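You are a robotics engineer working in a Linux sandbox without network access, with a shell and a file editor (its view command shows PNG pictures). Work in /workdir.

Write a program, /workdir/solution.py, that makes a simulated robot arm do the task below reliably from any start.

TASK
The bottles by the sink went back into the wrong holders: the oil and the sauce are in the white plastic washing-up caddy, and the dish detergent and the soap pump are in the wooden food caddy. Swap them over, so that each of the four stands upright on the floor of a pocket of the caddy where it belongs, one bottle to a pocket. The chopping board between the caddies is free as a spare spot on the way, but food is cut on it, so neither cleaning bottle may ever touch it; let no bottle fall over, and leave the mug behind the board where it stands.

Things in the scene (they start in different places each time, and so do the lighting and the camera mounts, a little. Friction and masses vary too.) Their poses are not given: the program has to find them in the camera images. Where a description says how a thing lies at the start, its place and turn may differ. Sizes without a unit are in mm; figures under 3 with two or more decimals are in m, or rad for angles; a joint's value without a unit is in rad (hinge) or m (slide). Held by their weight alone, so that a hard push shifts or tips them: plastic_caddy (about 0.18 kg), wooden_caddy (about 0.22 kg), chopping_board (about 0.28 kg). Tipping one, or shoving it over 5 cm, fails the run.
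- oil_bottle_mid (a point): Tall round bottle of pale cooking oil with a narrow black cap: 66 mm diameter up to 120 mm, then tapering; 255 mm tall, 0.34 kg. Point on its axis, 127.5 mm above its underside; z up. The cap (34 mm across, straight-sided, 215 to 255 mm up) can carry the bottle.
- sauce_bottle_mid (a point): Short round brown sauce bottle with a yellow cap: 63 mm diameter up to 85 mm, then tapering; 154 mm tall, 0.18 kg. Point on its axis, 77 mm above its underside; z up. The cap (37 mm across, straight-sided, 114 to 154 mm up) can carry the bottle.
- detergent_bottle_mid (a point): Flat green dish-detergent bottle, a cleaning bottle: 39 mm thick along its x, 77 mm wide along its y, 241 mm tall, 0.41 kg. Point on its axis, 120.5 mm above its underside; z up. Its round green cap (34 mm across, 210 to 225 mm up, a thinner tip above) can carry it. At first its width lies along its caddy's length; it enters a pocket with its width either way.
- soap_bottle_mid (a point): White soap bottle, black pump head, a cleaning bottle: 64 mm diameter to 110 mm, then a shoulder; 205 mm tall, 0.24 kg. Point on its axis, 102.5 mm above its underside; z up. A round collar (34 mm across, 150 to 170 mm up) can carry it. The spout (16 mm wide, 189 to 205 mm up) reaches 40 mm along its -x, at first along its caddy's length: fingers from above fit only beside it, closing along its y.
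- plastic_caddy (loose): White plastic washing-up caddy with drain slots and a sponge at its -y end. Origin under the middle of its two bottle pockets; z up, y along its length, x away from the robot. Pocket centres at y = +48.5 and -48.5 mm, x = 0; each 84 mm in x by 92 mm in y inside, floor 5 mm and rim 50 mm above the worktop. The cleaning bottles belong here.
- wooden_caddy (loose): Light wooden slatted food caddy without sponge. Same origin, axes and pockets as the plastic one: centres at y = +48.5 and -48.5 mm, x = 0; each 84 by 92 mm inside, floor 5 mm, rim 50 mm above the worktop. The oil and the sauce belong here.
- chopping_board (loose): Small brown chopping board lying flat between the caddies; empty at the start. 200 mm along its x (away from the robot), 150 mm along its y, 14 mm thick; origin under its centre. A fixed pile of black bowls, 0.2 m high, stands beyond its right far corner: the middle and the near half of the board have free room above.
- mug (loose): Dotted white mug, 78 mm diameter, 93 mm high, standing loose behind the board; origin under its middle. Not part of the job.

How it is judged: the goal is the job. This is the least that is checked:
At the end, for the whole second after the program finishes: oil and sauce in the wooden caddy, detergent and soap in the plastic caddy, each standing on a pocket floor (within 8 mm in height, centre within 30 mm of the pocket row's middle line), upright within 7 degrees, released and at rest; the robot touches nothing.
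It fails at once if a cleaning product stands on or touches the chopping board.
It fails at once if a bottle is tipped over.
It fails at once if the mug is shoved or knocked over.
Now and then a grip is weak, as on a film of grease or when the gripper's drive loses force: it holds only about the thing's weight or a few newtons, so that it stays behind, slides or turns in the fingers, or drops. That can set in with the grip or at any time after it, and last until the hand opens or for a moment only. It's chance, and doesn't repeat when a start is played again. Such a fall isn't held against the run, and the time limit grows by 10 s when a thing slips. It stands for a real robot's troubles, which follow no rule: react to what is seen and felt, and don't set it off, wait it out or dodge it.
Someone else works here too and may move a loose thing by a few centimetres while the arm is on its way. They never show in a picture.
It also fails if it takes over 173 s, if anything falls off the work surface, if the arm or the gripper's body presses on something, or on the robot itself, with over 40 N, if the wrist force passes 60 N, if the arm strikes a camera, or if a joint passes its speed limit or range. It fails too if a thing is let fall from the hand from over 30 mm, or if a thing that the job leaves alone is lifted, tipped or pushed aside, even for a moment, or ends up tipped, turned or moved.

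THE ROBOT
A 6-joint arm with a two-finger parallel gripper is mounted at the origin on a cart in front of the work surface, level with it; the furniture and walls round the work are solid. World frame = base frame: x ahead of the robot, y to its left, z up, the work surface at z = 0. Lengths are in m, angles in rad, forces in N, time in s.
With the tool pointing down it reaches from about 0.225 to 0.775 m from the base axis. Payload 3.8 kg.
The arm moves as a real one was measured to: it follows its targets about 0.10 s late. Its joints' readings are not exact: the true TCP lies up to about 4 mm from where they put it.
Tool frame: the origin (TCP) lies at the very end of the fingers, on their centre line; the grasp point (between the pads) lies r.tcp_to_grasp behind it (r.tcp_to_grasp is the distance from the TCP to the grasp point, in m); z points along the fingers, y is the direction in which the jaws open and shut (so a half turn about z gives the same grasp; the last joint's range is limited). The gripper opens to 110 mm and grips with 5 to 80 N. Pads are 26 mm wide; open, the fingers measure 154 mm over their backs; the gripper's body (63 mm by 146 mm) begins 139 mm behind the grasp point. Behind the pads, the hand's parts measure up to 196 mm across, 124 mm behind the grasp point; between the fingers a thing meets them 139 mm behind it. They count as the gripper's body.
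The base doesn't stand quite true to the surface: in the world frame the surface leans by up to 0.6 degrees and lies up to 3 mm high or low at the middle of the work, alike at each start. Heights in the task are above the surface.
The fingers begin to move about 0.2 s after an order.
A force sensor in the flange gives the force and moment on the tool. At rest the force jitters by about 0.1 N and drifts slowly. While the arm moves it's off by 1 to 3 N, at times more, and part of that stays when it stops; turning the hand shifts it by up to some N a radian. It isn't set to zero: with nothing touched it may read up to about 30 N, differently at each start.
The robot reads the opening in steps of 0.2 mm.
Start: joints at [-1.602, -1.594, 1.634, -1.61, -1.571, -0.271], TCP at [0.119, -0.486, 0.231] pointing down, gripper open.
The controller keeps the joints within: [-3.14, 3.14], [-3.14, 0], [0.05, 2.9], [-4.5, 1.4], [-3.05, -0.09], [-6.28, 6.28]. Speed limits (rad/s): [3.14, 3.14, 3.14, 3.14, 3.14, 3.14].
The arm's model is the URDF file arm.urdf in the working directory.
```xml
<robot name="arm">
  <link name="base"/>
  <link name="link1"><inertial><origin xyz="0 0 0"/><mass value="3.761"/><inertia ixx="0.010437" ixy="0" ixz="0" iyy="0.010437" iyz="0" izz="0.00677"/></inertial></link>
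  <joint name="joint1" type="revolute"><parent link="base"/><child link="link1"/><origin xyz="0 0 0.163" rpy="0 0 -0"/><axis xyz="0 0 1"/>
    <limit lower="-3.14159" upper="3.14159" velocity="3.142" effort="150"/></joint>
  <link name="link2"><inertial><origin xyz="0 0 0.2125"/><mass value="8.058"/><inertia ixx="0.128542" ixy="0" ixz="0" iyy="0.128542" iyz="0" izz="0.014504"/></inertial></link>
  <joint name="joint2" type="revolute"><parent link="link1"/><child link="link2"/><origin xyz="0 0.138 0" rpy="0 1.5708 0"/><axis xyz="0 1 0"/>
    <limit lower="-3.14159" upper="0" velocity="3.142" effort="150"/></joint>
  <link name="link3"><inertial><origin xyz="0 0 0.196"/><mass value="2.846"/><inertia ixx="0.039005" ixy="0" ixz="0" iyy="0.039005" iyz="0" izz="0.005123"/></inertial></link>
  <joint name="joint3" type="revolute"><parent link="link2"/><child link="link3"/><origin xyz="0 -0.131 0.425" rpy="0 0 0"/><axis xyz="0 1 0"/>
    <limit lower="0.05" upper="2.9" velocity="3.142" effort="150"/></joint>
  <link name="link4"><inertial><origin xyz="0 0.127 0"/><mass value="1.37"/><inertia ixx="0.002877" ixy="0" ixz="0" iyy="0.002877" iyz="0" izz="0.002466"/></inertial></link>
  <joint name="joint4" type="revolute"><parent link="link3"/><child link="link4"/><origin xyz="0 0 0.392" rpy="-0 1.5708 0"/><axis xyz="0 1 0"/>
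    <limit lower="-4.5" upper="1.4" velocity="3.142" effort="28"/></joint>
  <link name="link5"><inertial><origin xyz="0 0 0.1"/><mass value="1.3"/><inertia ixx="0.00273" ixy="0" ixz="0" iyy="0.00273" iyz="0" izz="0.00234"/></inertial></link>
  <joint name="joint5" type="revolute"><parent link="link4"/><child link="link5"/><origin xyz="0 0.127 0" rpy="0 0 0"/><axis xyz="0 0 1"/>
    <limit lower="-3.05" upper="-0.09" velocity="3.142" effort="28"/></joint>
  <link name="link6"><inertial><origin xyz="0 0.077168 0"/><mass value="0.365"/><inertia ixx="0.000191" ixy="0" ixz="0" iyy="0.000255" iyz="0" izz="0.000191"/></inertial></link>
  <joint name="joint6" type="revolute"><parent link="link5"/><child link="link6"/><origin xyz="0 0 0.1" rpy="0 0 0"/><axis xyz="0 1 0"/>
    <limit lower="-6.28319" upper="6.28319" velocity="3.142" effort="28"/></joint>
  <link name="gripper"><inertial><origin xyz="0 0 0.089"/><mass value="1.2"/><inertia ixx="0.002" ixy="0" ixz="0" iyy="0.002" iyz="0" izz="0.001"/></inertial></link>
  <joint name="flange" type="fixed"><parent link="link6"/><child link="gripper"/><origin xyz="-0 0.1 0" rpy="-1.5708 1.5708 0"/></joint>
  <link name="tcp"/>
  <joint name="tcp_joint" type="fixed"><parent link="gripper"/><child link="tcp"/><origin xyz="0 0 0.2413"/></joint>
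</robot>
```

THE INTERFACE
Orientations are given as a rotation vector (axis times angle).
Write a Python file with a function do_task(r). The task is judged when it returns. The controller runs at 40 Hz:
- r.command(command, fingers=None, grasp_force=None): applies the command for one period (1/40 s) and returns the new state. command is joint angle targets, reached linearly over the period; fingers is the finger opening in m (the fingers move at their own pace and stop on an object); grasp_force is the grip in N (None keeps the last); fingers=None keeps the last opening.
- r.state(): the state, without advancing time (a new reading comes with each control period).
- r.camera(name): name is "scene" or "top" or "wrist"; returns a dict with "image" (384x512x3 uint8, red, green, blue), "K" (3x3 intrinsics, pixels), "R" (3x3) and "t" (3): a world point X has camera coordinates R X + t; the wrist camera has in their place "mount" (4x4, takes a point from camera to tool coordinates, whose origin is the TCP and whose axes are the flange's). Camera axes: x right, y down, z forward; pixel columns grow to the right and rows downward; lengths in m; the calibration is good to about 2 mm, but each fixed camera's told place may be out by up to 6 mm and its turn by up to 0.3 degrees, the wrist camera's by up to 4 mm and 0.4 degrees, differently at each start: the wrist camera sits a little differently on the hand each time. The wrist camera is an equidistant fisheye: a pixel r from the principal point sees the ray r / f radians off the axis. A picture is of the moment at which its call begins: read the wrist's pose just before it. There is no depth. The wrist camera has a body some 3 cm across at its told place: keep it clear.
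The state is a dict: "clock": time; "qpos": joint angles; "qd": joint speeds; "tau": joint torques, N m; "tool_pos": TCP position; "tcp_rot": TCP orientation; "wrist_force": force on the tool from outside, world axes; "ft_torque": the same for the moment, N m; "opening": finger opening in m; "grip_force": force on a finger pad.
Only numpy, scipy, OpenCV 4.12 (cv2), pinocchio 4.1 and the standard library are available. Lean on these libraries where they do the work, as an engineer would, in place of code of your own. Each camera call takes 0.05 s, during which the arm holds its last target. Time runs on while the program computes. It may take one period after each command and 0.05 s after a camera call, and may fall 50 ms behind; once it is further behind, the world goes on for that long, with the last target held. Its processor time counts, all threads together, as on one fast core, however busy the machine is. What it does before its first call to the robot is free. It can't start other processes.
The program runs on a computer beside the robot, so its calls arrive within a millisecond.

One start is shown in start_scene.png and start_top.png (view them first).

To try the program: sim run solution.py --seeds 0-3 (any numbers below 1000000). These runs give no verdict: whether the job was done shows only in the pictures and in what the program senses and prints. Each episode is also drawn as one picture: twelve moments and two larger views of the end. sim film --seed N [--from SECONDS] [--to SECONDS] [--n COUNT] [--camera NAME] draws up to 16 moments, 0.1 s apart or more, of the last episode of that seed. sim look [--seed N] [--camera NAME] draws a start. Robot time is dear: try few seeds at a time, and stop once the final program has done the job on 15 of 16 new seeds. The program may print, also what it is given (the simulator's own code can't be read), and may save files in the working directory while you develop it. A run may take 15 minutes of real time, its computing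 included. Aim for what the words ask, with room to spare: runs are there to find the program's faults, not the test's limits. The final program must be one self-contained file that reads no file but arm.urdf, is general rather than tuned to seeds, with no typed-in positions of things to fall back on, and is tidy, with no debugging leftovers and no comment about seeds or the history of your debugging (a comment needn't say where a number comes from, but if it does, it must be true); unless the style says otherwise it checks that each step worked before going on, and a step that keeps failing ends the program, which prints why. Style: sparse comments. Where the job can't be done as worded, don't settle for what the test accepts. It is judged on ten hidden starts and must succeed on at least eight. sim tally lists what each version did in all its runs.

View /workdir/start_scene.png

View /workdir/start_top.png

```bash
cd /workdir; ls -la; sim --help; nproc; python -c "import sys;print(sys.version)"
```

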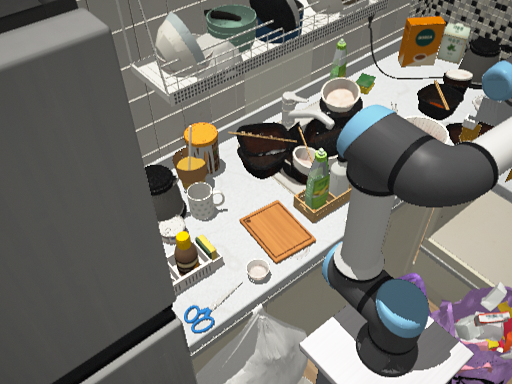

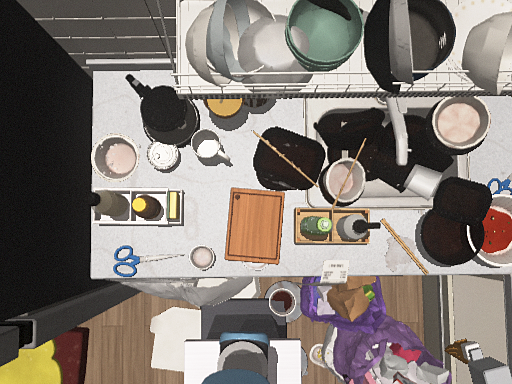

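```text
total 688
drwxr-xr-x  3 agent agent   4096 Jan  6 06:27 .
drwxr-xr-x 23 root  root    4096 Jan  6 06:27 ..
-rw-r--r--  1 agent agent   2853 Jan  1  1970 arm.urdf
drwxr-xr-x  2 agent agent   4096 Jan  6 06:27 pics
-rw-r--r--  1 agent agent 310331 Jan  1  1970 start_scene.png
-rw-r--r--  1 agent agent 376276 Jan  1  1970 start_top.png
usage: sim [-h] {run,look,film,tally} ...

positional arguments:
  {run,look,film,tally}

options:
  -h, --help            show this help message and exit
4
3.13.15 (main, Aug  5 2026, 12:25:43) [GCC 15.3.0]
```

```bash
cd /workdir; for c in run look film tally; do sim $c --help; done; ls pics; sim look --seed 1; sim look --seed 2 --camera wrist
```

```text
usage: sim run [-h] [--seeds SEEDS] [--film] program

positional arguments:
  program

options:
  -h, --help     show this help message and exit
  --seeds SEEDS
  --film
usage: sim look [-h] [--seed SEED] [--camera CAMERA]

options:
  -h, --help       show this help message and exit
  --seed SEED
  --camera CAMERA
usage: sim film [-h] [--seed SEED] [--from START] [--to STOP] [--n N]
                [--camera CAMERA]

options:
  -h, --help       show this help message and exit
  --seed SEED
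  --from START
  --to STOP
  --n N
  --camera CAMERA
usage: sim tally [-h] [program]

positional arguments:
  program

options:
  -h, --help  show this help message and exit
picture: /workdir/pics/look_1.png
picture: /workdir/pics/look_2.png
```

View /workdir/pics/look_1.png

View /workdir/pics/look_2.png

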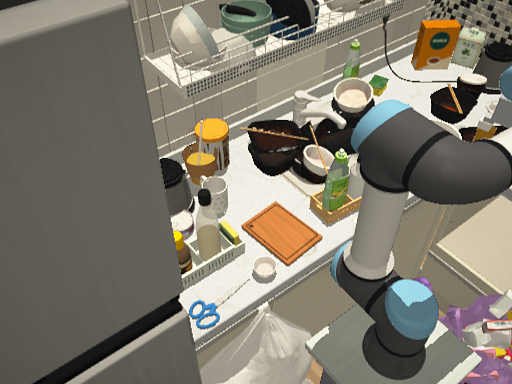

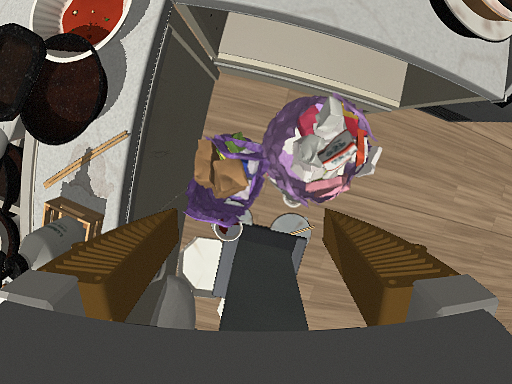

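```bash
cd /workdir; mkdir -p dev; cat > dev/cap.py <<'E'
import numpy as np, pickle, time, os
def do_task(r):
    d={n:r.camera(n) for n in ("scene","top","wrist")}
    d['s']=r.state()
    k=len([f for f in os.listdir('dev') if f.startswith('cap_')])
    pickle.dump(d,open(f'dev/cap_{os.getpid()}_{time.time():.2f}.pkl','wb'))
    np.set_printoptions(precision=4,suppress=True)
    print(r.tcp_to_grasp, [a for a in dir(r) if a[0]!='_'])
    print(d['s'])
    for n in ("scene","top"):
        print(n,d[n]['K'],d[n]['R'],-d[n]['R'].T@d[n]['t'])
    print(d['wrist']['K'],d['wrist']['mount'])
E
sim run dev/cap.py --seeds 0-7; ls dev pics
```

```text
seed 0: ran (1.45 s)
  peaks (forces smoothed over 0.04 s; joint_speed as a share of its limit): {'wrist_N': 0.03, 'joint_speed': 0.0}
  printed:
    0.0189 ['PlanningError', 'camera', 'command', 'state', 'tcp_to_grasp']
    {'clock': 0.15, 'qpos': array([-1.6023, -1.5943,  1.6338, -1.6103, -1.5708, -0.2713]), 'qd': array([-0.    ,  0.0005, -0.002 , -0.0005, -0.0008, -0.0004]), 'tau': array([ -0.004 , -23.2751, -24.5674,  -2.8601,  -0.017 ,   0.0217]), 'tool_pos': array([ 0.1188, -0.4857,  0.2311]), 'tcp_rot': array([-1.9398, -2.4712,  0.    ]), 'wrist_force': array([  3.4907,   6.286 , -10.3919]), 'ft_torque': array([ 0.1988, -0.2148, -0.0435]), 'grip_force': 0.0, 'opening': 0.11051699999999999}
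    scene [[484.6607   0.     253.3628]
     [  0.     484.6607 197.1155]
     [  0.       0.       1.    ]] [[-0.641  -0.7672 -0.0222]
     [-0.5501  0.4794 -0.6838]
     [ 0.5353 -0.4261 -0.7293]] [-0.2472  0.5862  1.1325]
    top [[512.6651   0.     244.613 ]
     [  0.     512.6651 195.7386]
     [  0.       0.       1.    ]] [[ 0.0027 -1.     -0.0036]
     [-0.9978 -0.0024 -0.0662]
     [ 0.0662  0.0038 -0.9978]] [0.4579 0.0086 1.4166]
    [[312.2881   0.     258.1186]
     [  0.     312.2881 192.8888]
     [  0.       0.       1.    ]] [[-0.0008  0.9788  0.2047 -0.0676]
     [-1.     -0.0007 -0.0005 -0.0067]
     [-0.0003 -0.2047  0.9788 -0.221 ]
     [ 0.      0.      0.      1.    ]]
seed 1: ran (1.45 s)
  peaks (forces smoothed over 0.04 s; joint_speed as a share of its limit): {'wrist_N': 0.03, 'joint_speed': 0.0}
  printed:
    0.0189 ['PlanningError', 'camera', 'command', 'state', 'tcp_to_grasp']
    {'clock': 0.15, 'qpos': array([-1.6023, -1.5943,  1.6338, -1.6103, -1.5708, -0.2713]), 'qd': array([ 0.    , -0.0007, -0.0015,  0.    , -0.0005,  0.0014]), 'tau': array([ -0.0584, -23.1745, -24.5943,  -2.8178,   0.0319,   0.0132]), 'tool_pos': array([ 0.1188, -0.4857,  0.2311]), 'tcp_rot': array([-1.9398, -2.4712,  0.    ]), 'wrist_force': array([ 0.8593, -6.3105, -2.6732]), 'ft_torque': array([-0.0636, -0.0016, -0.0181]), 'grip_force': 0.0, 'opening': 0.11051699999999999}
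    scene [[484.6607   0.     253.3628]
     [  0.     484.6607 197.1155]
     [  0.       0.       1.    ]] [[-0.6061 -0.7954 -0.0076]
     [-0.5743  0.4441 -0.6877]
     [ 0.5503 -0.4125 -0.7259]] [-0.231   0.6046  1.1352]
    top [[512.6651   0.     244.613 ]
     [  0.     512.6651 195.7386]
     [  0.       0.       1.    ]] [[-0.0193 -0.9998  0.0005]
     [-0.9989  0.0193 -0.0417]
     [ 0.0416 -0.0014 -0.9991]] [ 0.4577 -0.002   1.4121]
    [[312.2881   0.     258.1186]
     [  0.     312.2881 192.8888]
     [  0.       0.       1.    ]] [[-0.0008  0.9788  0.2047 -0.0676]
     [-1.     -0.0007 -0.0005 -0.0067]
     [-0.0003 -0.2047  0.9788 -0.221 ]
     [ 0.      0.      0.      1.    ]]
seed 2: ran (1.45 s)
  peaks (forces smoothed over 0.04 s; joint_speed as a share of its limit): {'wrist_N': 0.03, 'joint_speed': 0.0}
  printed:
    0.0189 ['PlanningError', 'camera', 'command', 'state', 'tcp_to_grasp']
    {'clock': 0.15, 'qpos': array([-1.6023, -1.5943,  1.6338, -1.6103, -1.5708, -0.2713]), 'qd': array([-0.0005,  0.0004, -0.0011,  0.0004, -0.0004,  0.0005]), 'tau': array([ -0.0217, -23.2641, -24.5872,  -2.8251,  -0.0099,  -0.0158]), 'tool_pos': array([ 0.1188, -0.4857,  0.2311]), 'tcp_rot': array([-1.9398, -2.4712,  0.    ]), 'wrist_force': array([-0.357 , -2.0336, -8.9218]), 'ft_torque': array([-0.0007,  0.137 , -0.0303]), 'grip_force': 0.0, 'opening': 0.11051699999999999}
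    scene [[484.6607   0.     253.3628]
     [  0.     484.6607 197.1155]
     [  0.       0.       1.    ]] [[-0.6126 -0.7904 -0.0029]
     [-0.5749  0.4481 -0.6846]
     [ 0.5424 -0.4177 -0.7289]] [-0.2518  0.5858  1.1411]
    top [[512.6651   0.     244.613 ]
     [  0.     512.6651 195.7386]
     [  0.       0.       1.    ]] [[-0.0294 -0.9995 -0.01  ]
     [-0.9975  0.03   -0.0634]
     [ 0.0636  0.0081 -0.9979]] [ 0.444  -0.0097  1.441 ]
    [[312.2881   0.     258.1186]
     [  0.     312.2881 192.8888]
     [  0.       0.       1.    ]] [[-0.0008  0.9788  0.2047 -0.0676]
     [-1.     -0.0007 -0.0005 -0.0067]
     [-0.0003 -0.2047  0.9788 -0.221 ]
     [ 0.      0.      0.      1.    ]]
seed 3: ran (1.45 s)
  peaks (forces smoothed over 0.04 s; joint_speed as a share of its limit): {'wrist_N': 0.03, 'joint_speed': 0.0}
  printed:
    0.0189 ['PlanningError', 'camera', 'command', 'state', 'tcp_to_grasp']
    {'clock': 0.15, 'qpos': array([-1.6023, -1.5943,  1.6338, -1.6103, -1.5708, -0.2713]), 'qd': array([ 0.0002,  0.0005, -0.001 , -0.0001,  0.0003,  0.001 ]), 'tau': array([ -0.0385, -23.268 , -24.5994,  -2.8342,  -0.0563,  -0.0335]), 'tool_pos': array([ 0.1188, -0.4857,  0.2311]), 'tcp_rot': array([-1.9398, -2.4712,  0.    ]), 'wrist_force': array([3.0723, 0.2153, 0.6809]), 'ft_torque': array([ 0.0046, -0.027 , -0.0132]), 'grip_force': 0.0, 'opening': 0.11051699999999999}
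    scene [[484.6607   0.     253.3628]
     [  0.     484.6607 197.1155]
     [  0.       0.       1.    ]] [[-0.5932 -0.805   0.0141]
     [-0.5916  0.4239 -0.6857]
     [ 0.546  -0.4151 -0.7277]] [-0.2422  0.5975  1.1454]
    top [[512.6651   0.     244.613 ]
     [  0.     512.6651 195.7386]
     [  0.       0.       1.    ]] [[-0.0125 -0.9999 -0.0083]
     [-0.9987  0.0129 -0.0493]
     [ 0.0495  0.0077 -0.9987]] [ 0.4593 -0.0101  1.4358]
    [[312.2881   0.     258.1186]
     [  0.     312.2881 192.8888]
     [  0.       0.       1.    ]] [[-0.0008  0.9788  0.2047 -0.0676]
     [-1.     -0.0007 -0.0005 -0.0067]
     [-0.0003 -0.2047  0.9788 -0.221 ]
     [ 0.      0.      0.      1.    ]]
seed 4: ran (1.45 s)
  peaks (forces smoothed over 0.04 s; joint_speed as a share of its limit): {'wrist_N': 0.03, 'joint_speed': 0.0}
  printed:
    0.0189 ['PlanningError', 'camera', 'command', 'state', 'tcp_to_grasp']
    {'clock': 0.15, 'qpos': array([-1.6023, -1.5943,  1.6338, -1.6103, -1.5708, -0.2713]), 'qd': array([-0.0009,  0.0001, -0.0014, -0.0001, -0.0005,  0.    ]), 'tau': array([ -0.0625, -23.286 , -24.6277,  -2.7964,   0.0149,  -0.0261]), 'tool_pos': array([ 0.1188, -0.4857,  0.2311]), 'tcp_rot': array([-1.9398, -2.4712,  0.    ]), 'wrist_force': array([-7.7557, -0.9501, -2.0903]), 'ft_torque': array([ 0.0044,  0.2538, -0.0606]), 'grip_force': 0.0, 'opening': 0.11051699999999999}
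    scene [[484.6607   0.     253.3628]
     [  0.     484.6607 197.1155]
     [  0.       0.       1.    ]] [[-0.6161 -0.7877  0.0031]
     [-0.5774  0.449  -0.6819]
     [ 0.5358 -0.4219 -0.7314]] [-0.2357  0.6082  1.1569]
    top [[512.6651   0.     244.613 ]
     [  0.     512.6651 195.7386]
     [  0.       0.       1.    ]] [[-0.0329 -0.9995  0.0011]
     [-0.9971  0.0328 -0.0684]
     [ 0.0683 -0.0034 -0.9977]] [ 0.4599 -0.0038  1.4087]
    [[312.2881   0.     258.1186]
     [  0.     312.2881 192.8888]
     [  0.       0.       1.    ]] [[-0.0008  0.9788  0.2047 -0.0676]
     [-1.     -0.0007 -0.0005 -0.0067]
     [-0.0003 -0.2047  0.9788 -0.221 ]
     [ 0.      0.      0.      1.    ]]
seed 5: ran (1.45 s)
  peaks (forces smoothed over 0.04 s; joint_speed as a share of its limit): {'wrist_N': 0.03, 'joint_speed': 0.0}
  printed:
    0.0189 ['PlanningError', 'camera', 'command', 'state', 'tcp_to_grasp']
    {'clock': 0.15, 'qpos': array([-1.6023, -1.5943,  1.6338, -1.6103, -1.5708, -0.2713]), 'qd': array([-0.0001,  0.001 , -0.0011,  0.0001, -0.0002, -0.0008]), 'tau': array([ -0.0225, -23.2553, -24.6325,  -2.8331,   0.0103,   0.0135]), 'tool_pos': array([ 0.1188, -0.4857,  0.2311]), 'tcp_rot': array([-1.9398, -2.4712,  0.    ]), 'wrist_force': array([ 0.986 , -7.3694, -1.3916]), 'ft_torque': array([-0.3972, -0.1133,  0.2259]), 'grip_force': 0.0, 'opening': 0.11051699999999999}
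    scene [[484.6607   0.     253.3628]
     [  0.     484.6607 197.1155]
     [  0.       0.       1.    ]] [[-0.6119 -0.7909 -0.0108]
     [-0.5574  0.4408 -0.7035]
     [ 0.5612 -0.4245 -0.7106]] [-0.2403  0.6138  1.1339]
    top [[512.6651   0.     244.613 ]
     [  0.     512.6651 195.7386]
     [  0.       0.       1.    ]] [[-0.0199 -0.9998 -0.0028]
     [-0.997   0.02   -0.0743]
     [ 0.0744  0.0013 -0.9972]] [ 0.4344 -0.0038  1.4388]
    [[312.2881   0.     258.1186]
     [  0.     312.2881 192.8888]
     [  0.       0.       1.    ]] [[-0.0008  0.9788  0.2047 -0.0676]
     [-1.     -0.0007 -0.0005 -0.0067]
     [-0.0003 -0.2047  0.9788 -0.221 ]
     [ 0.      0.      0.      1.    ]]
seed 6: ran (1.45 s)
  peaks (forces smoothed over 0.04 s; joint_speed as a share of its limit): {'wrist_N': 0.03, 'joint_speed': 0.0}
  printed:
    0.0189 ['PlanningError', 'camera', 'command', 'state', 'tcp_to_grasp']
    {'clock': 0.15, 'qpos': array([-1.6023, -1.5943,  1.6338, -1.6103, -1.5708, -0.2713]), 'qd': array([-0.0001, -0.0005, -0.0009,  0.0004, -0.0019, -0.0005]), 'tau': array([ -0.0513, -23.2843, -24.5733,  -2.8481,   0.0339,   0.0231]), 'tool_pos': array([ 0.1188, -0.4857,  0.2311]), 'tcp_rot': array([-1.9398, -2.4712,  0.    ]), 'wrist_force': array([-2.8572,  8.4318,  0.7109]), 'ft_torque': array([0.2467, 0.0597, 0.2298]), 'grip_force': 0.0, 'opening': 0.11051699999999999}
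    scene [[484.6607   0.     253.3628]
     [  0.     484.6607 197.1155]
     [  0.       0.       1.    ]] [[-0.6311 -0.7755 -0.0188]
     [-0.554   0.4675 -0.6888]
     [ 0.5429 -0.4243 -0.7247]] [-0.2294  0.6139  1.1579]
    top [[512.6651   0.     244.613 ]
     [  0.     512.6651 195.7386]
     [  0.       0.       1.    ]] [[ 0.0239 -0.9997 -0.0083]
     [-0.9979 -0.0233 -0.0613]
     [ 0.061   0.0098 -0.9981]] [ 0.4421 -0.0225  1.4395]
    [[312.2881   0.     258.1186]
     [  0.     312.2881 192.8888]
     [  0.       0.       1.    ]] [[-0.0008  0.9788  0.2047 -0.0676]
     [-1.     -0.0007 -0.0005 -0.0067]
     [-0.0003 -0.2047  0.9788 -0.221 ]
     [ 0.      0.      0.      1.    ]]
seed 7: ran (1.45 s)
  peaks (forces smoothed over 0.04 s; joint_speed as a share of its limit): {'wrist_N': 0.03, 'joint_speed': 0.0}
  printed:
    0.0189 ['PlanningError', 'camera', 'command', 'state', 'tcp_to_grasp']
    {'clock': 0.15, 'qpos': array([-1.6023, -1.5943,  1.6338, -1.6103, -1.5708, -0.2713]), 'qd': array([-0.001 , -0.0001, -0.0011,  0.0002, -0.0008, -0.    ]), 'tau': array([ -0.017 , -23.2285, -24.54  ,  -2.8503,  -0.0355,  -0.0641]), 'tool_pos': array([ 0.1188, -0.4857,  0.2311]), 'tcp_rot': array([-1.9398, -2.4712,  0.    ]), 'wrist_force': array([ 1.7173, -5.9178,  0.3383]), 'ft_torque': array([-0.134 , -0.0245,  0.0468]), 'grip_force': 0.0, 'opening': 0.11051699999999999}
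    scene [[484.6607   0.     253.3628]
     [  0.     484.6607 197.1155]
     [  0.       0.       1.    ]] [[-0.6152 -0.7883 -0.0123]
     [-0.5528  0.4424 -0.7062]
     [ 0.5621 -0.4276 -0.7079]] [-0.2611  0.5929  1.1295]
    top [[512.6651   0.     244.613 ]
     [  0.     512.6651 195.7386]
     [  0.       0.       1.    ]] [[-0.0157 -0.9996  0.0214]
     [-0.9987  0.0147 -0.0483]
     [ 0.0479 -0.0221 -0.9986]] [0.459  0.0069 1.4089]
    [[312.2881   0.     258.1186]
     [  0.     312.2881 192.8888]
     [  0.       0.       1.    ]] [[-0.0008  0.9788  0.2047 -0.0676]
     [-1.     -0.0007 -0.0005 -0.0067]
     [-0.0003 -0.2047  0.9788 -0.221 ]
     [ 0.      0.      0.      1.    ]]
8 run
dev:
cap.py
cap_934_1799216905.86.pkl
cap_935_1799216913.35.pkl
cap_936_1799216909.29.pkl
cap_937_1799216912.64.pkl
cap_966_1799216922.94.pkl
cap_969_1799216927.73.pkl
cap_977_1799216930.22.pkl
cap_980_1799216932.78.pkl

pics:
look_1.png
look_2.png
```

```bash
cd /workdir; cat > dev/v1.py <<'E'
import pickle,glob,cv2,numpy as np
fs=sorted(glob.glob('dev/cap_*.pkl'))
T=[];S=[]
for f in fs:
    d=pickle.load(open(f,'rb'))
    T.append(cv2.resize(d['top']['image'][130:290,60:410],None,fx=2.6,fy=2.6,interpolation=cv2.INTER_CUBIC))
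    S.append(cv2.resize(d['scene']['image'][130:320,130:380],None,fx=2,fy=2,interpolation=cv2.INTER_CUBIC))
cv2.imwrite('dev/t.png',np.vstack([np.hstack(T[i:i+2]) for i in range(0,8,2)])[...,::-1])
cv2.imwrite('dev/s.png',np.vstack([np.hstack(S[i:i+4]) for i in range(0,8,4)])[...,::-1])
E
python dev/v1.py
```

View /workdir/dev/t.png

View /workdir/dev/s.png

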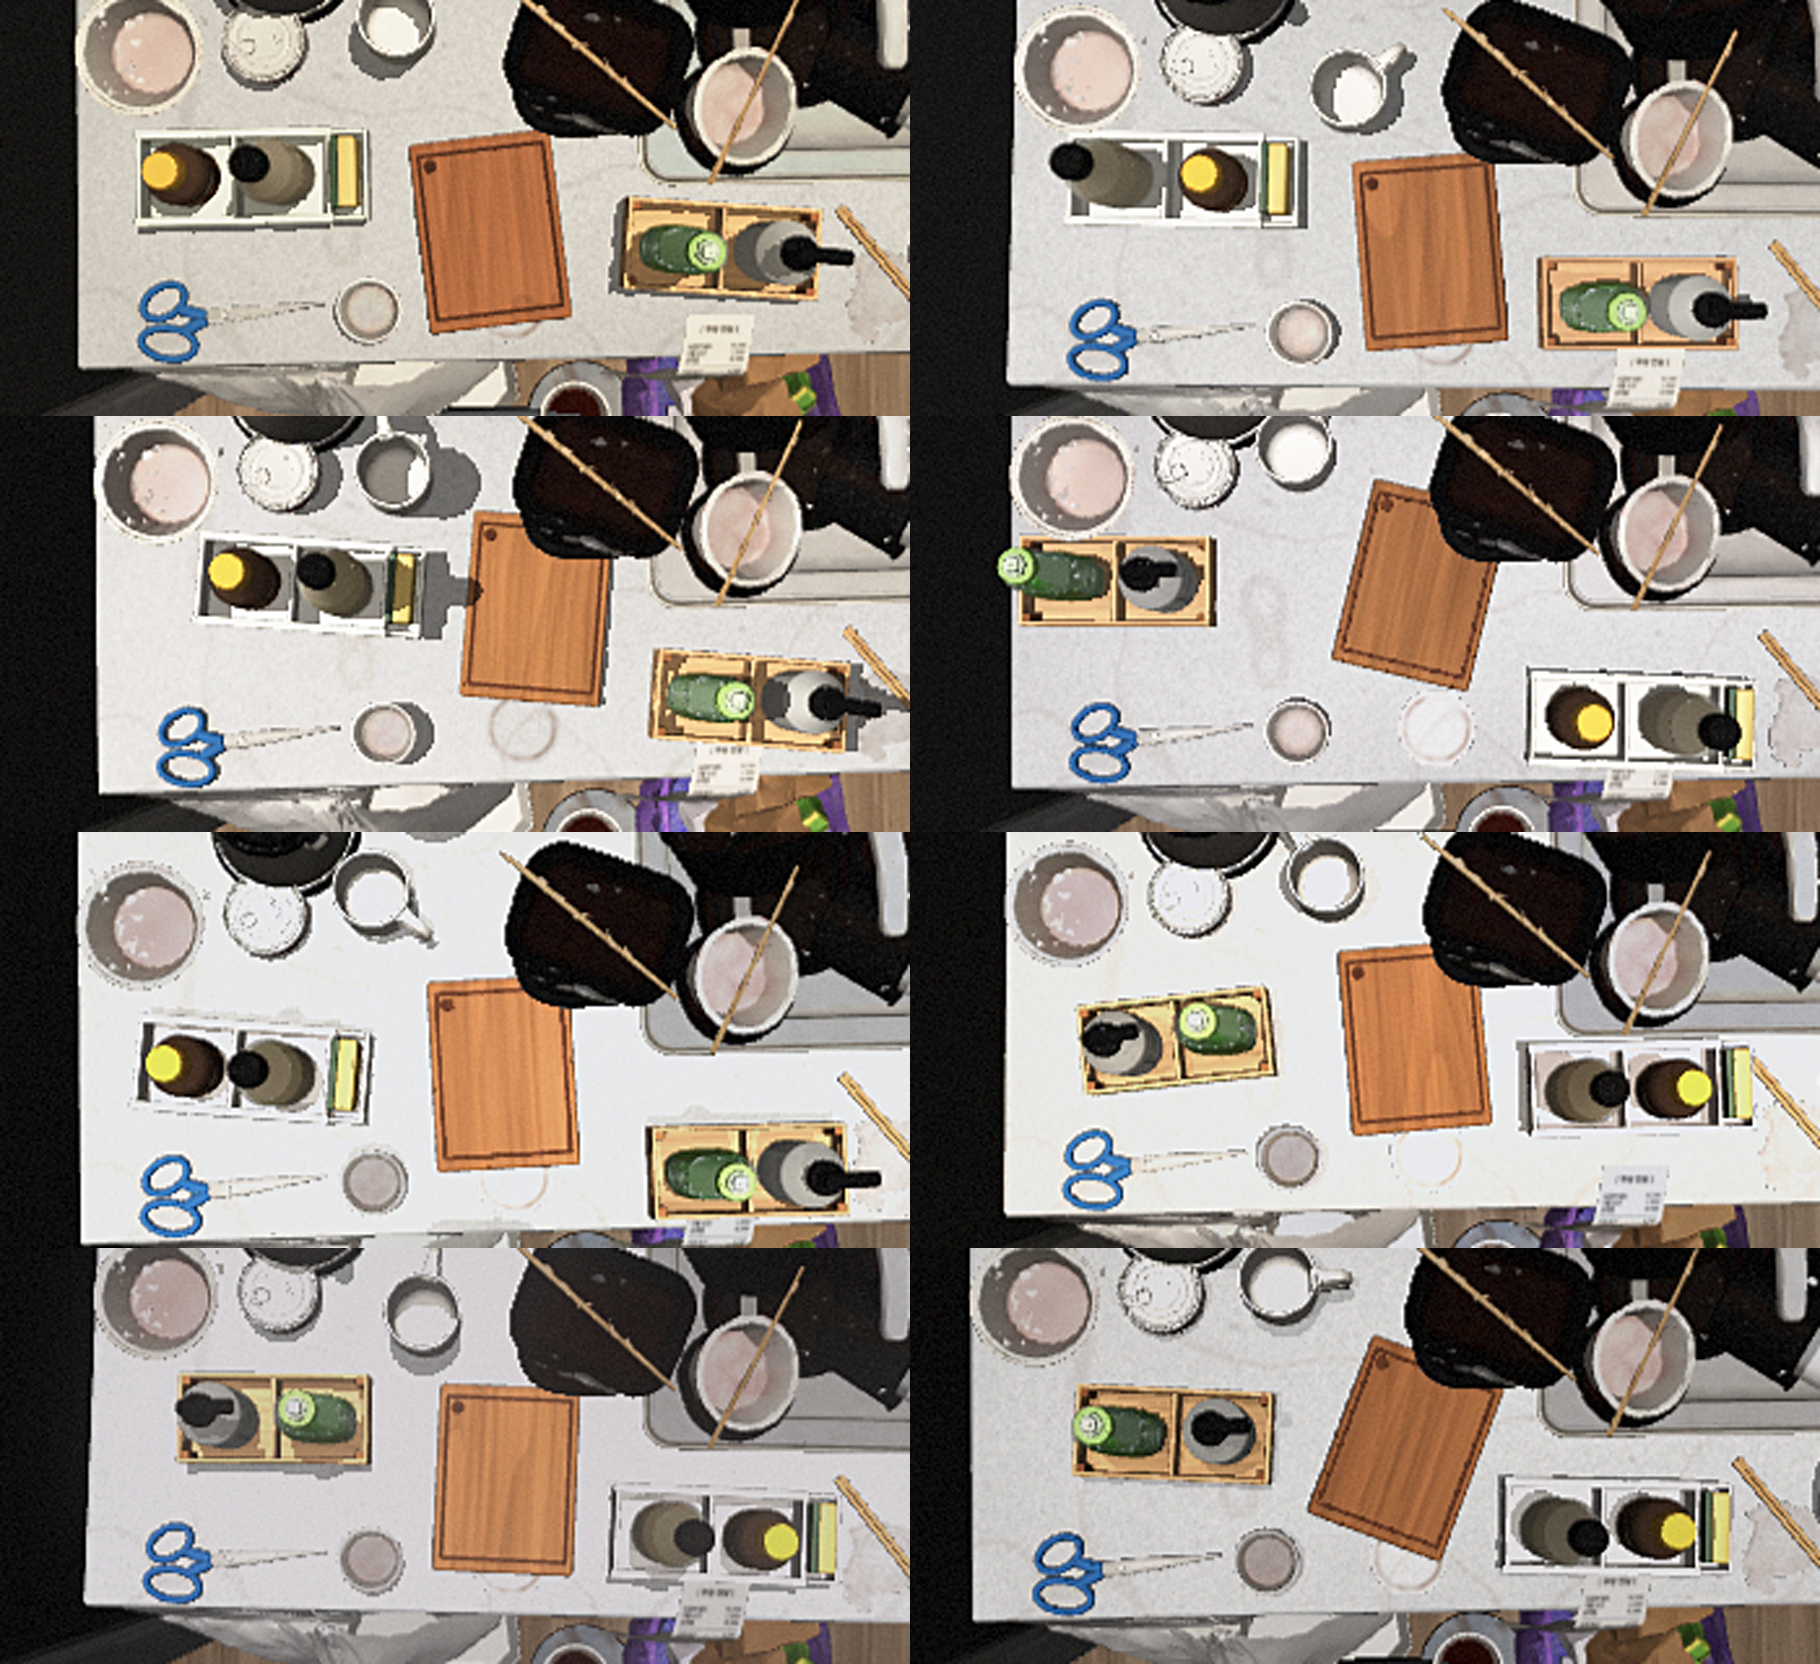

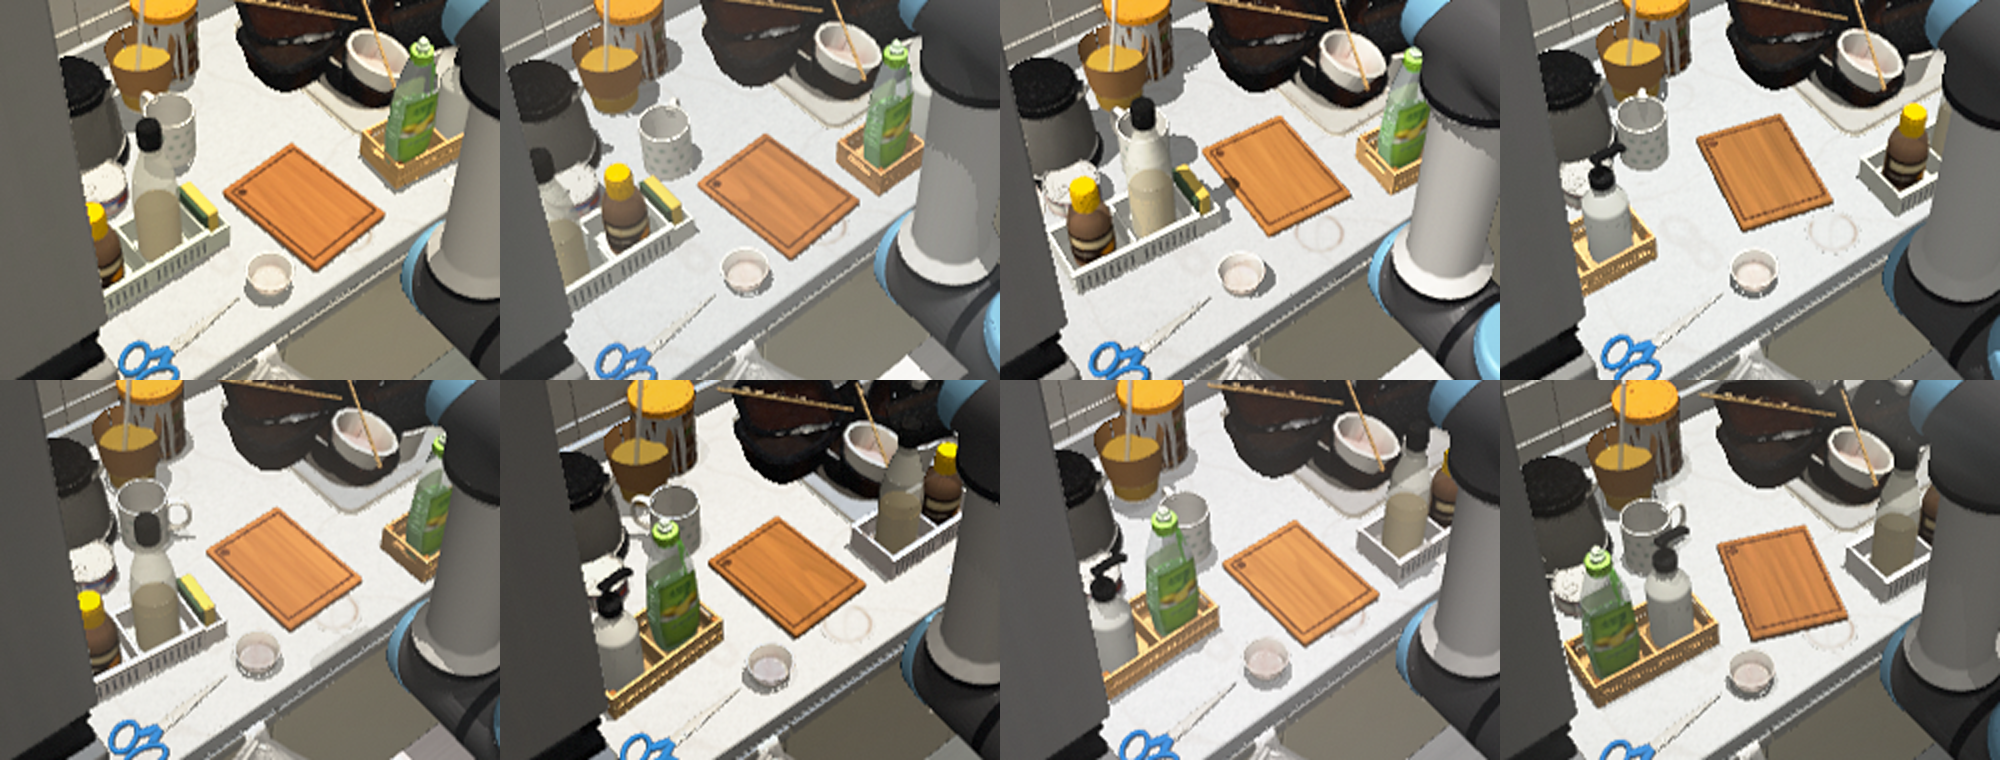

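```bash
cd /workdir; cat > dev/v2.py <<'E'
import pickle,glob,cv2,numpy as np
fs=sorted(glob.glob('dev/cap_*.pkl'))
def ortho(c,z,x0=.25,x1=.85,y0=-.5,y1=.55,s=.0012):
    xs=np.arange(x1,x0,-s);ys=np.arange(y1,y0,-s)
    X,Y=np.meshgrid(xs,ys,indexing='ij')
    P=np.stack([X,Y,np.full_like(X,z)],-1)@c['R'].T+c['t']
    uv=(P/P[...,2:])@c['K'].T
    im=cv2.remap(c['image'],uv[...,0].astype('f4'),uv[...,1].astype('f4'),cv2.INTER_CUBIC)
    for x in np.arange(.3,.85,.1):
        i=int((x1-x)/s); cv2.line(im,(0,i),(2000,i),(255,0,0),1); cv2.putText(im,'%.1f'%x,(2,i-2),0,.5,(255,255,0))
    for y in np.arange(-.4,.55,.1):
        i=int((y1-y)/s); cv2.line(im,(i,0),(i,2000),(255,0,0),1); cv2.putText(im,'%.1f'%y,(i+2,14),0,.5,(255,255,0))
    return im
o=[ortho(pickle.load(open(fs[i],'rb'))['top'],0.0) for i in (0,3,4,7)]
cv2.imwrite('dev/t.png',np.vstack([np.hstack(o[:2]),np.hstack(o[2:])])[...,::-1])
d=pickle.load(open(fs[0],'rb'))
cv2.imwrite('dev/s.png',cv2.resize(np.hstack([d['top']['image'],d['scene']['image']]),None,fx=2,fy=2,interpolation=cv2.INTER_CUBIC)[...,::-1])
E
python dev/v2.py
```

View /workdir/dev/t.png

View /workdir/dev/s.png

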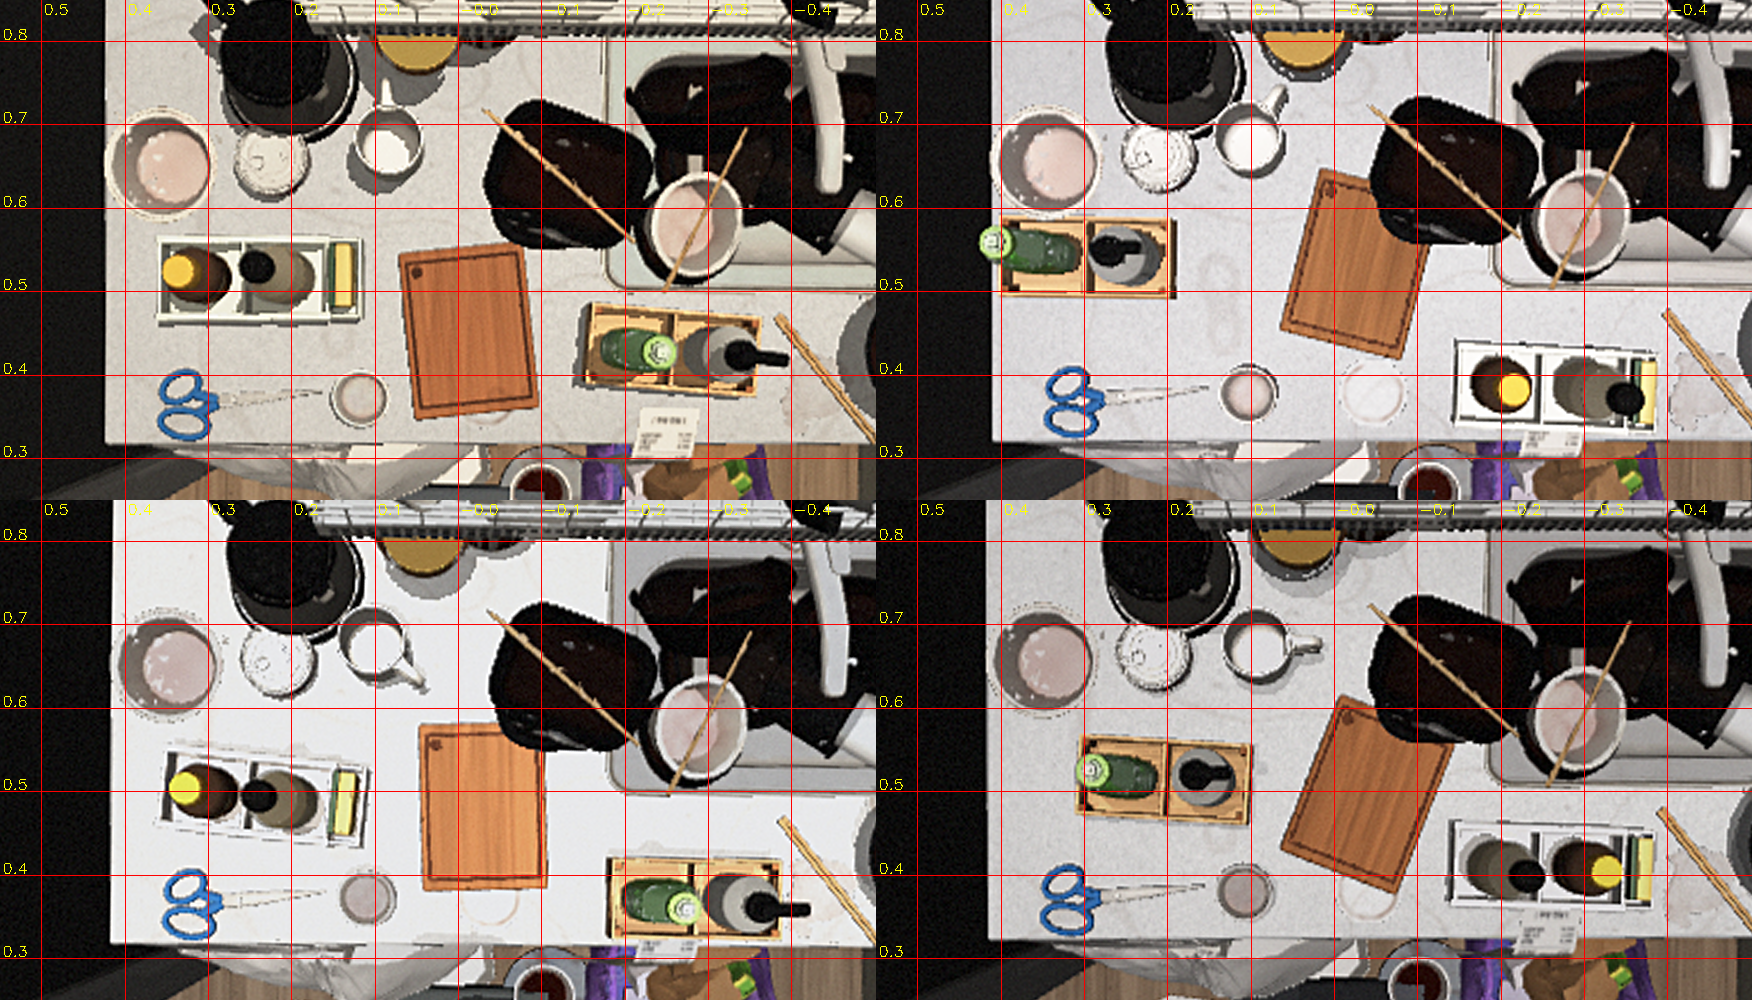

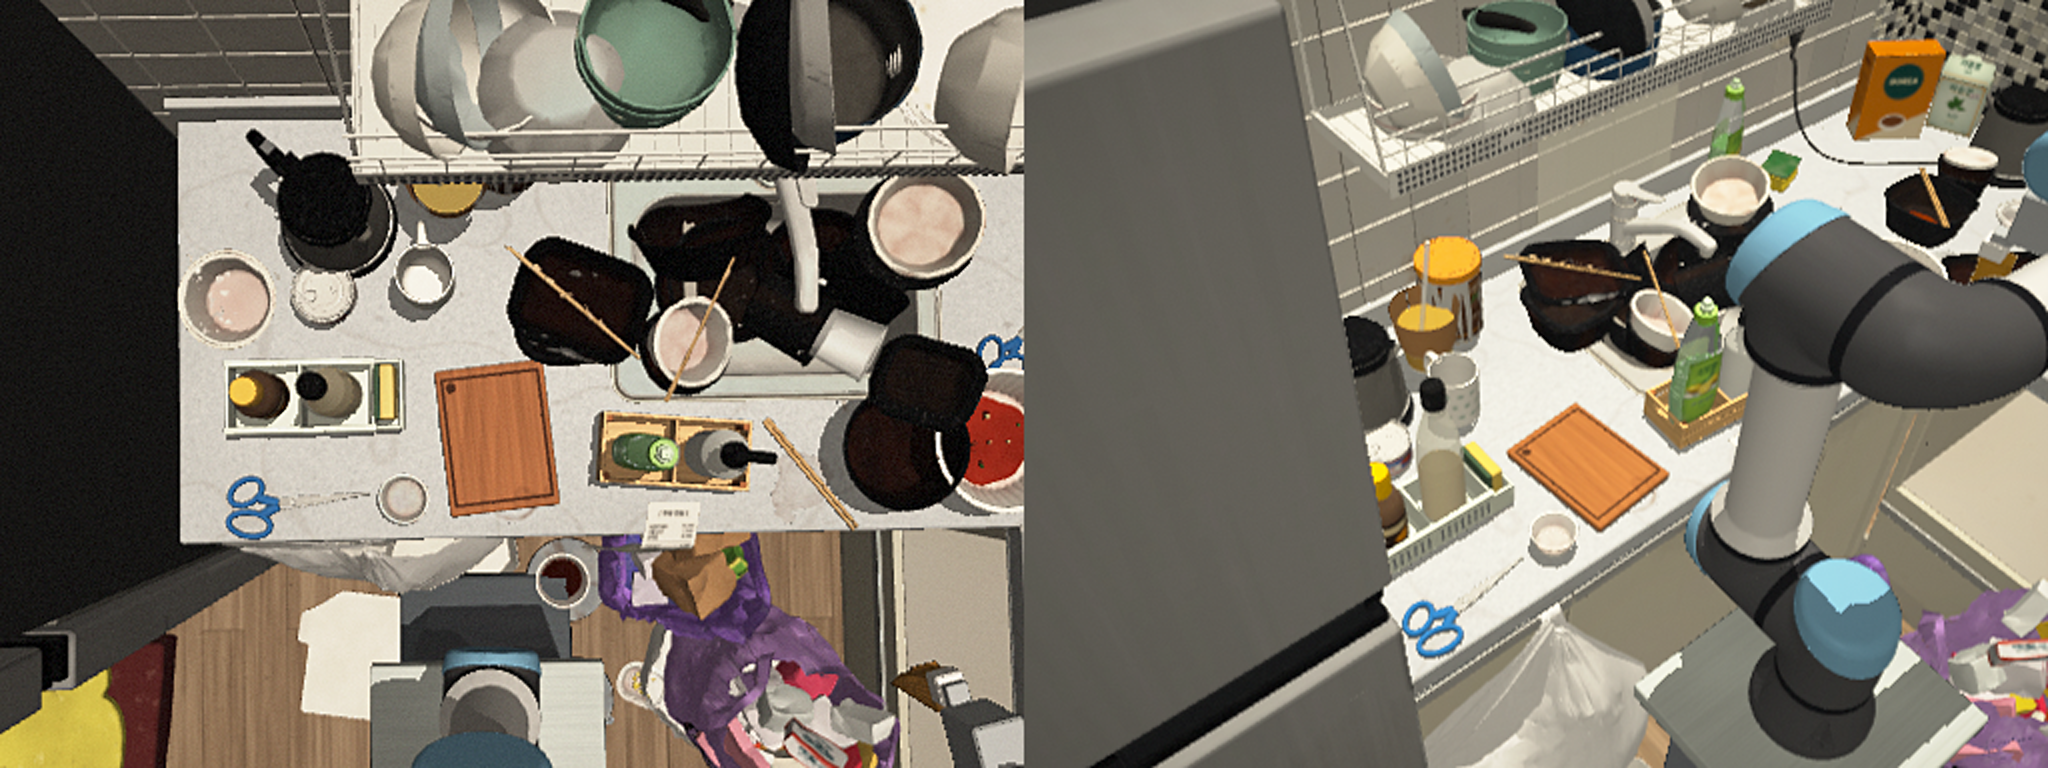

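```bash
cd /workdir; cat > dev/v3.py <<'E'
import pickle,glob,cv2,numpy as np, pinocchio as pin
np.set_printoptions(precision=3,suppress=True)
fs=sorted(glob.glob('dev/cap_*.pkl'))
d=pickle.load(open(fs[0],'rb'))
P=lambda c:c['K']@np.c_[c['R'],c['t']]
def tri(a,b):
    X=cv2.triangulatePoints(P(d['top']),P(d['scene']),np.array(a,float)/2,(np.array(b,float)-[1024,0])/2)[:,0];return X[:3]/X[3]
print('rack',tri((357,182),(1393,197)))
print('chopstick ends',tri((506,246),(1505,257)),tri((640,357),(1642,278)),tri((733,258),(1645,250)))
print('tap',tri((808,305),(1712,247)))
print('kettle',tri((325,197),(1345,340)))
print('fridge', tri((70,630),(1385,600)))
m=pin.buildModelFromUrdf('arm.urdf');D=m.createData();f=m.getFrameId('tcp')
def ik(p,yaw,q):
    c,s=np.cos(yaw),np.sin(yaw);R=np.array([[c,s,0],[s,-c,0],[0,0,-1.]])
    for i in range(100):
        pin.framesForwardKinematics(m,D,q);T=D.oMf[f]
        e=np.r_[p-T.translation,pin.log3(R@T.rotation.T)]
        J=pin.computeFrameJacobian(m,D,q,f,pin.LOCAL_WORLD_ALIGNED)
        q=q+.5*np.linalg.solve(J.T@J+1e-5*np.eye(6),J.T@e)
    return q,np.linalg.norm(e)
q0=d['s']['qpos'];pin.framesForwardKinematics(m,D,q0);print(D.oMf[f])
for p in [(.55,.35,.12),(.55,.35,.33),(.55,.35,.4),(.55,.35,.45),(.45,0,.35),(.36,-.15,.12),(.36,-.15,.35),(.36,-.32,.35)]:
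    q,e=ik(np.array(p),np.pi/2,np.array([0,-1.5,1.5,-1.5,-1.57,0.]))
    pin.forwardKinematics(m,D,q)
    print(p,q,round(e,4),[D.oMi[i].translation for i in range(3,7)])
E
python dev/v3.py
```

```text
rack [0.708 0.121 0.408]
chopstick ends [ 0.669 -0.026  0.262] [ 0.543 -0.179  0.228] [ 0.673 -0.312  0.135]
tap [ 0.611 -0.405  0.135]
kettle [0.756 0.197 0.162]
fridge [0.256 0.43  0.334]
  R =
  -0.237497    0.971388 1.24259e-08
   0.971388    0.237497 4.65946e-06
4.52319e-06 1.11868e-06          -1
  p =   0.11876 -0.485689  0.231099

(0.55, 0.35, 0.12) [ 0.36  -1.19   1.438 -1.819 -1.571  1.93 ] 0.0 [array([0.145, 0.062, 0.558]), array([0.501, 0.196, 0.461]), array([0.456, 0.315, 0.461]), array([0.55 , 0.35 , 0.461])]
(0.55, 0.35, 0.33) [ 0.36  -1.176  0.875 -1.27  -1.571  1.93 ] 0.0 [array([0.151, 0.064, 0.555]), array([0.501, 0.196, 0.671]), array([0.456, 0.315, 0.671]), array([0.55 , 0.35 , 0.671])]
(0.55, 0.35, 0.4) [ 0.36  -1.069  0.517 -1.019 -1.571  1.93 ] 0.0 [array([0.189, 0.078, 0.536]), array([0.501, 0.196, 0.741]), array([0.456, 0.315, 0.741]), array([0.55 , 0.35 , 0.741])]
(0.55, 0.35, 0.45) [ 0.359 -0.656 -0.433 -0.484 -1.571  1.93 ] 0.0101 [array([0.313, 0.125, 0.422]), array([0.483, 0.189, 0.769]), array([0.439, 0.308, 0.769]), array([0.532, 0.343, 0.769])]
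(0.45, 0, 0.35) [-0.302 -1.684  1.41  -1.297 -1.571  1.268] 0.0 [array([-0.044,  0.021,  0.585]), array([ 0.317, -0.091,  0.691]), array([0.355, 0.03 , 0.691]), array([0.45 , 0.   , 0.691])]
(0.36, -0.15, 0.12) [-0.746 -1.831  2.122 -1.862 -1.571  0.825] 0.0 [array([-0.076,  0.079,  0.574]), array([ 0.2  , -0.175,  0.461]), array([ 0.287, -0.082,  0.461]), array([ 0.36 , -0.15 ,  0.461])]
(0.36, -0.15, 0.35) [-0.746 -1.827  1.524 -1.267 -1.571  0.825] 0.0 [array([-0.074,  0.078,  0.574]), array([ 0.2  , -0.175,  0.691]), array([ 0.287, -0.082,  0.691]), array([ 0.36 , -0.15 ,  0.691])]
(0.36, -0.32, 0.35) [-1.009 -1.607  1.34  -1.303 -1.571  0.562] 0.0 [array([-0.002,  0.017,  0.588]), array([ 0.199, -0.303,  0.691]), array([ 0.307, -0.235,  0.691]), array([ 0.36 , -0.32 ,  0.691])]
```

```bash
cd /workdir; cat > dev/mo.py <<'E'
import numpy as np, pinocchio as pin, cv2, pickle, time, os
DT=1/40
def down(yaw):
    c,s=np.cos(yaw),np.sin(yaw);return np.array([[c,s,0],[s,-c,0],[0,0,-1.]])
class Arm:
    def __init__(s,r):
        s.r=r;s.m=pin.buildModelFromUrdf('arm.urdf');s.d=s.m.createData();s.f=s.m.getFrameId('tcp')
        s.s=r.state();s.q=s.s['qpos'].copy();s.p=s.s['tool_pos'].copy()
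        R=pin.exp3(s.s['tcp_rot']);s.yaw=np.arctan2(R[1,0],R[0,0]);s.log=[]
    def ik(s,p,yaw):
        q=s.q;R=down(yaw)
        for i in range(4):
            J=pin.computeFrameJacobian(s.m,s.d,q,s.f,pin.LOCAL_WORLD_ALIGNED);T=pin.updateFramePlacement(s.m,s.d,s.f)
            q=q+np.linalg.solve(J,np.r_[p-T.translation,pin.log3(R@T.rotation.T)])
        return q
    def step(s,**k):
        s.s=s.r.command(s.q,**k);s.log.append(dict(s.s,p=s.p.copy()))
    def wait(s,t,**k):
        for i in range(int(t/DT)):s.step(**k)
    def move(s,p,yaw=None,v=.25):
        p=np.array(p,float);p0,y0=s.p,s.yaw;yaw=y0 if yaw is None else yaw
        n=int(max(np.linalg.norm(p-p0)/v*1.5,abs(yaw-y0)/.9,.4)/DT)
        for i in range(1,n+1):
            u=i/n;u=u**3*(10-15*u+6*u*u);s.p=p0+u*(p-p0);s.yaw=y0+u*(yaw-y0);s.q=s.ik(s.p,s.yaw);s.step()
    def snap(s):
        s.wait(.4);st=s.r.state();d={n:s.r.camera(n) for n in('wrist','top','scene')};d['s']=st;d['p']=s.p.copy();return d
E
cat > dev/cap2.py <<'E'
exec(open('dev/mo.py').read())
def do_task(r):
    a=Arm(r);out=[a.snap()]
    a.move(a.p+[0,0,.11]);a.move([.4,-.23,.34],np.pi/2);out.append(a.snap())
    a.wait(1,fingers=.07);a.move([.4,-.23,.30]);out.append(a.snap())
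    a.move([.4,-.23,.32],np.pi);out.append(a.snap())
    a.move([.45,0,.32],np.pi/2);a.wait(1,fingers=0.0);out.append(a.snap())
    a.wait(1,fingers=.07)
    a.move([.5,.25,.30]);out.append(a.snap())
    a.move([.38,.25,.30]);out.append(a.snap())
    for o in out:print(o['s']['tool_pos']-o['p'],o['s']['opening'],o['s']['grip_force'],o['s']['wrist_force'])
    k='%.4f'%(out[0]['top']['t'][0]);print(k)
    pickle.dump((out,a.log),open(f'dev/w_{k}.pkl','wb'))
E
sim run dev/cap2.py --seeds 4-6
```

```text
seed 4: ran (17.15 s)
  peaks (forces smoothed over 0.04 s; joint_speed as a share of its limit): {'wrist_N': 2.08, 'joint_speed': 0.71}
  printed:
    [0. 0. 0.] 0.11051699999999999 0.0 [-7.8245216  -0.99595803 -2.12852897]
    [-1.64513401e-06  7.77417973e-07  2.42371319e-06] 0.11051699999999999 0.0 [-7.31385862  0.15776117 -2.16515343]
    [-1.23957196e-07 -8.41425599e-07  4.19928333e-06] 0.069935 0.0 [-7.48438495  0.13857424 -2.03591932]
    [-1.46847214e-06  5.89413579e-07  2.16180143e-07] 0.069935 0.0 [-3.41139489 -1.38270606 -3.25140133]
    [-1.38710145e-06 -8.88333751e-07 -2.48095519e-06] 0.000394 0.0 [-8.07223416 -0.02862517 -2.35366003]
    [-1.29644090e-06  2.81984910e-06  2.52262924e-06] 0.069935 0.0 [-7.80329506 -0.45258176 -2.14841706]
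    [ 8.15149477e-07 -1.70435630e-07  5.92201137e-06] 0.069935 0.0 [-7.46978935  0.24063224 -1.75673993]
    0.0097
seed 5: ran (17.15 s)
  peaks (forces smoothed over 0.04 s; joint_speed as a share of its limit): {'wrist_N': 2.08, 'joint_speed': 0.71}
  printed:
    [0. 0. 0.] 0.11051699999999999 0.0 [ 1.2880291  -7.16288767 -1.50199081]
    [-1.64513401e-06  7.77417973e-07  2.42371319e-06] 0.11051699999999999 0.0 [ 1.85802308 -8.03419303 -2.23990898]
    [-1.23957196e-07 -8.41425599e-07  4.19928333e-06] 0.069935 0.0 [ 2.50289096 -8.13410233 -1.27508887]
    [-1.46847214e-06  5.89413579e-07  2.16180143e-07] 0.069935 0.0 [-0.26605505 -9.85819528 -2.16788166]
    [-1.38710145e-06 -8.88333751e-07 -2.48095519e-06] 0.000394 0.0 [ 2.53157541 -7.85789278 -1.99316623]
    [-1.29644090e-06  2.81984910e-06  2.52262924e-06] 0.069935 0.0 [ 1.66297648 -7.83699432 -1.62090931]
    [ 8.15149477e-07 -1.70435630e-07  5.92201137e-06] 0.069935 0.0 [ 2.50015546 -7.62203218 -1.87586434]
    0.0089
seed 6: ran (17.15 s)
  peaks (forces smoothed over 0.04 s; joint_speed as a share of its limit): {'wrist_N': 2.08, 'joint_speed': 0.71}
  printed:
    [0. 0. 0.] 0.11051699999999999 0.0 [-2.76702188  8.47181615  0.93874153]
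    [-1.64513401e-06  7.77417973e-07  2.42371319e-06] 0.11051699999999999 0.0 [-2.69891256  7.32350687  0.83113362]
    [-1.23957196e-07 -8.41425599e-07  4.19928333e-06] 0.069935 0.0 [-2.32770627  7.44367276  1.45444447]
    [-1.46847214e-06  5.89413579e-07  2.16180143e-07] 0.069935 0.0 [-7.32572108  7.76654586  0.77305075]
    [-3.18563529e-06 -3.27320041e-07  2.67405093e-06] 0.000394 0.0 [-2.8827144   8.23825394  1.46154969]
    [ 1.70355694e-06 -3.18015335e-06  2.52262924e-06] 0.069935 0.0 [-2.86389964  8.02245871  0.88084036]
    [-3.28008241e-07  3.76239157e-06  5.92202090e-06] 0.069935 0.0 [-2.10897487  8.56090063  1.26406409]
    -0.0211
seed 4 drawn, picture: /workdir/pics/film_11_4.png
seed 5 drawn, picture: /workdir/pics/film_11_5.png
seed 6 drawn, picture: /workdir/pics/film_11_6.png
3 run
```

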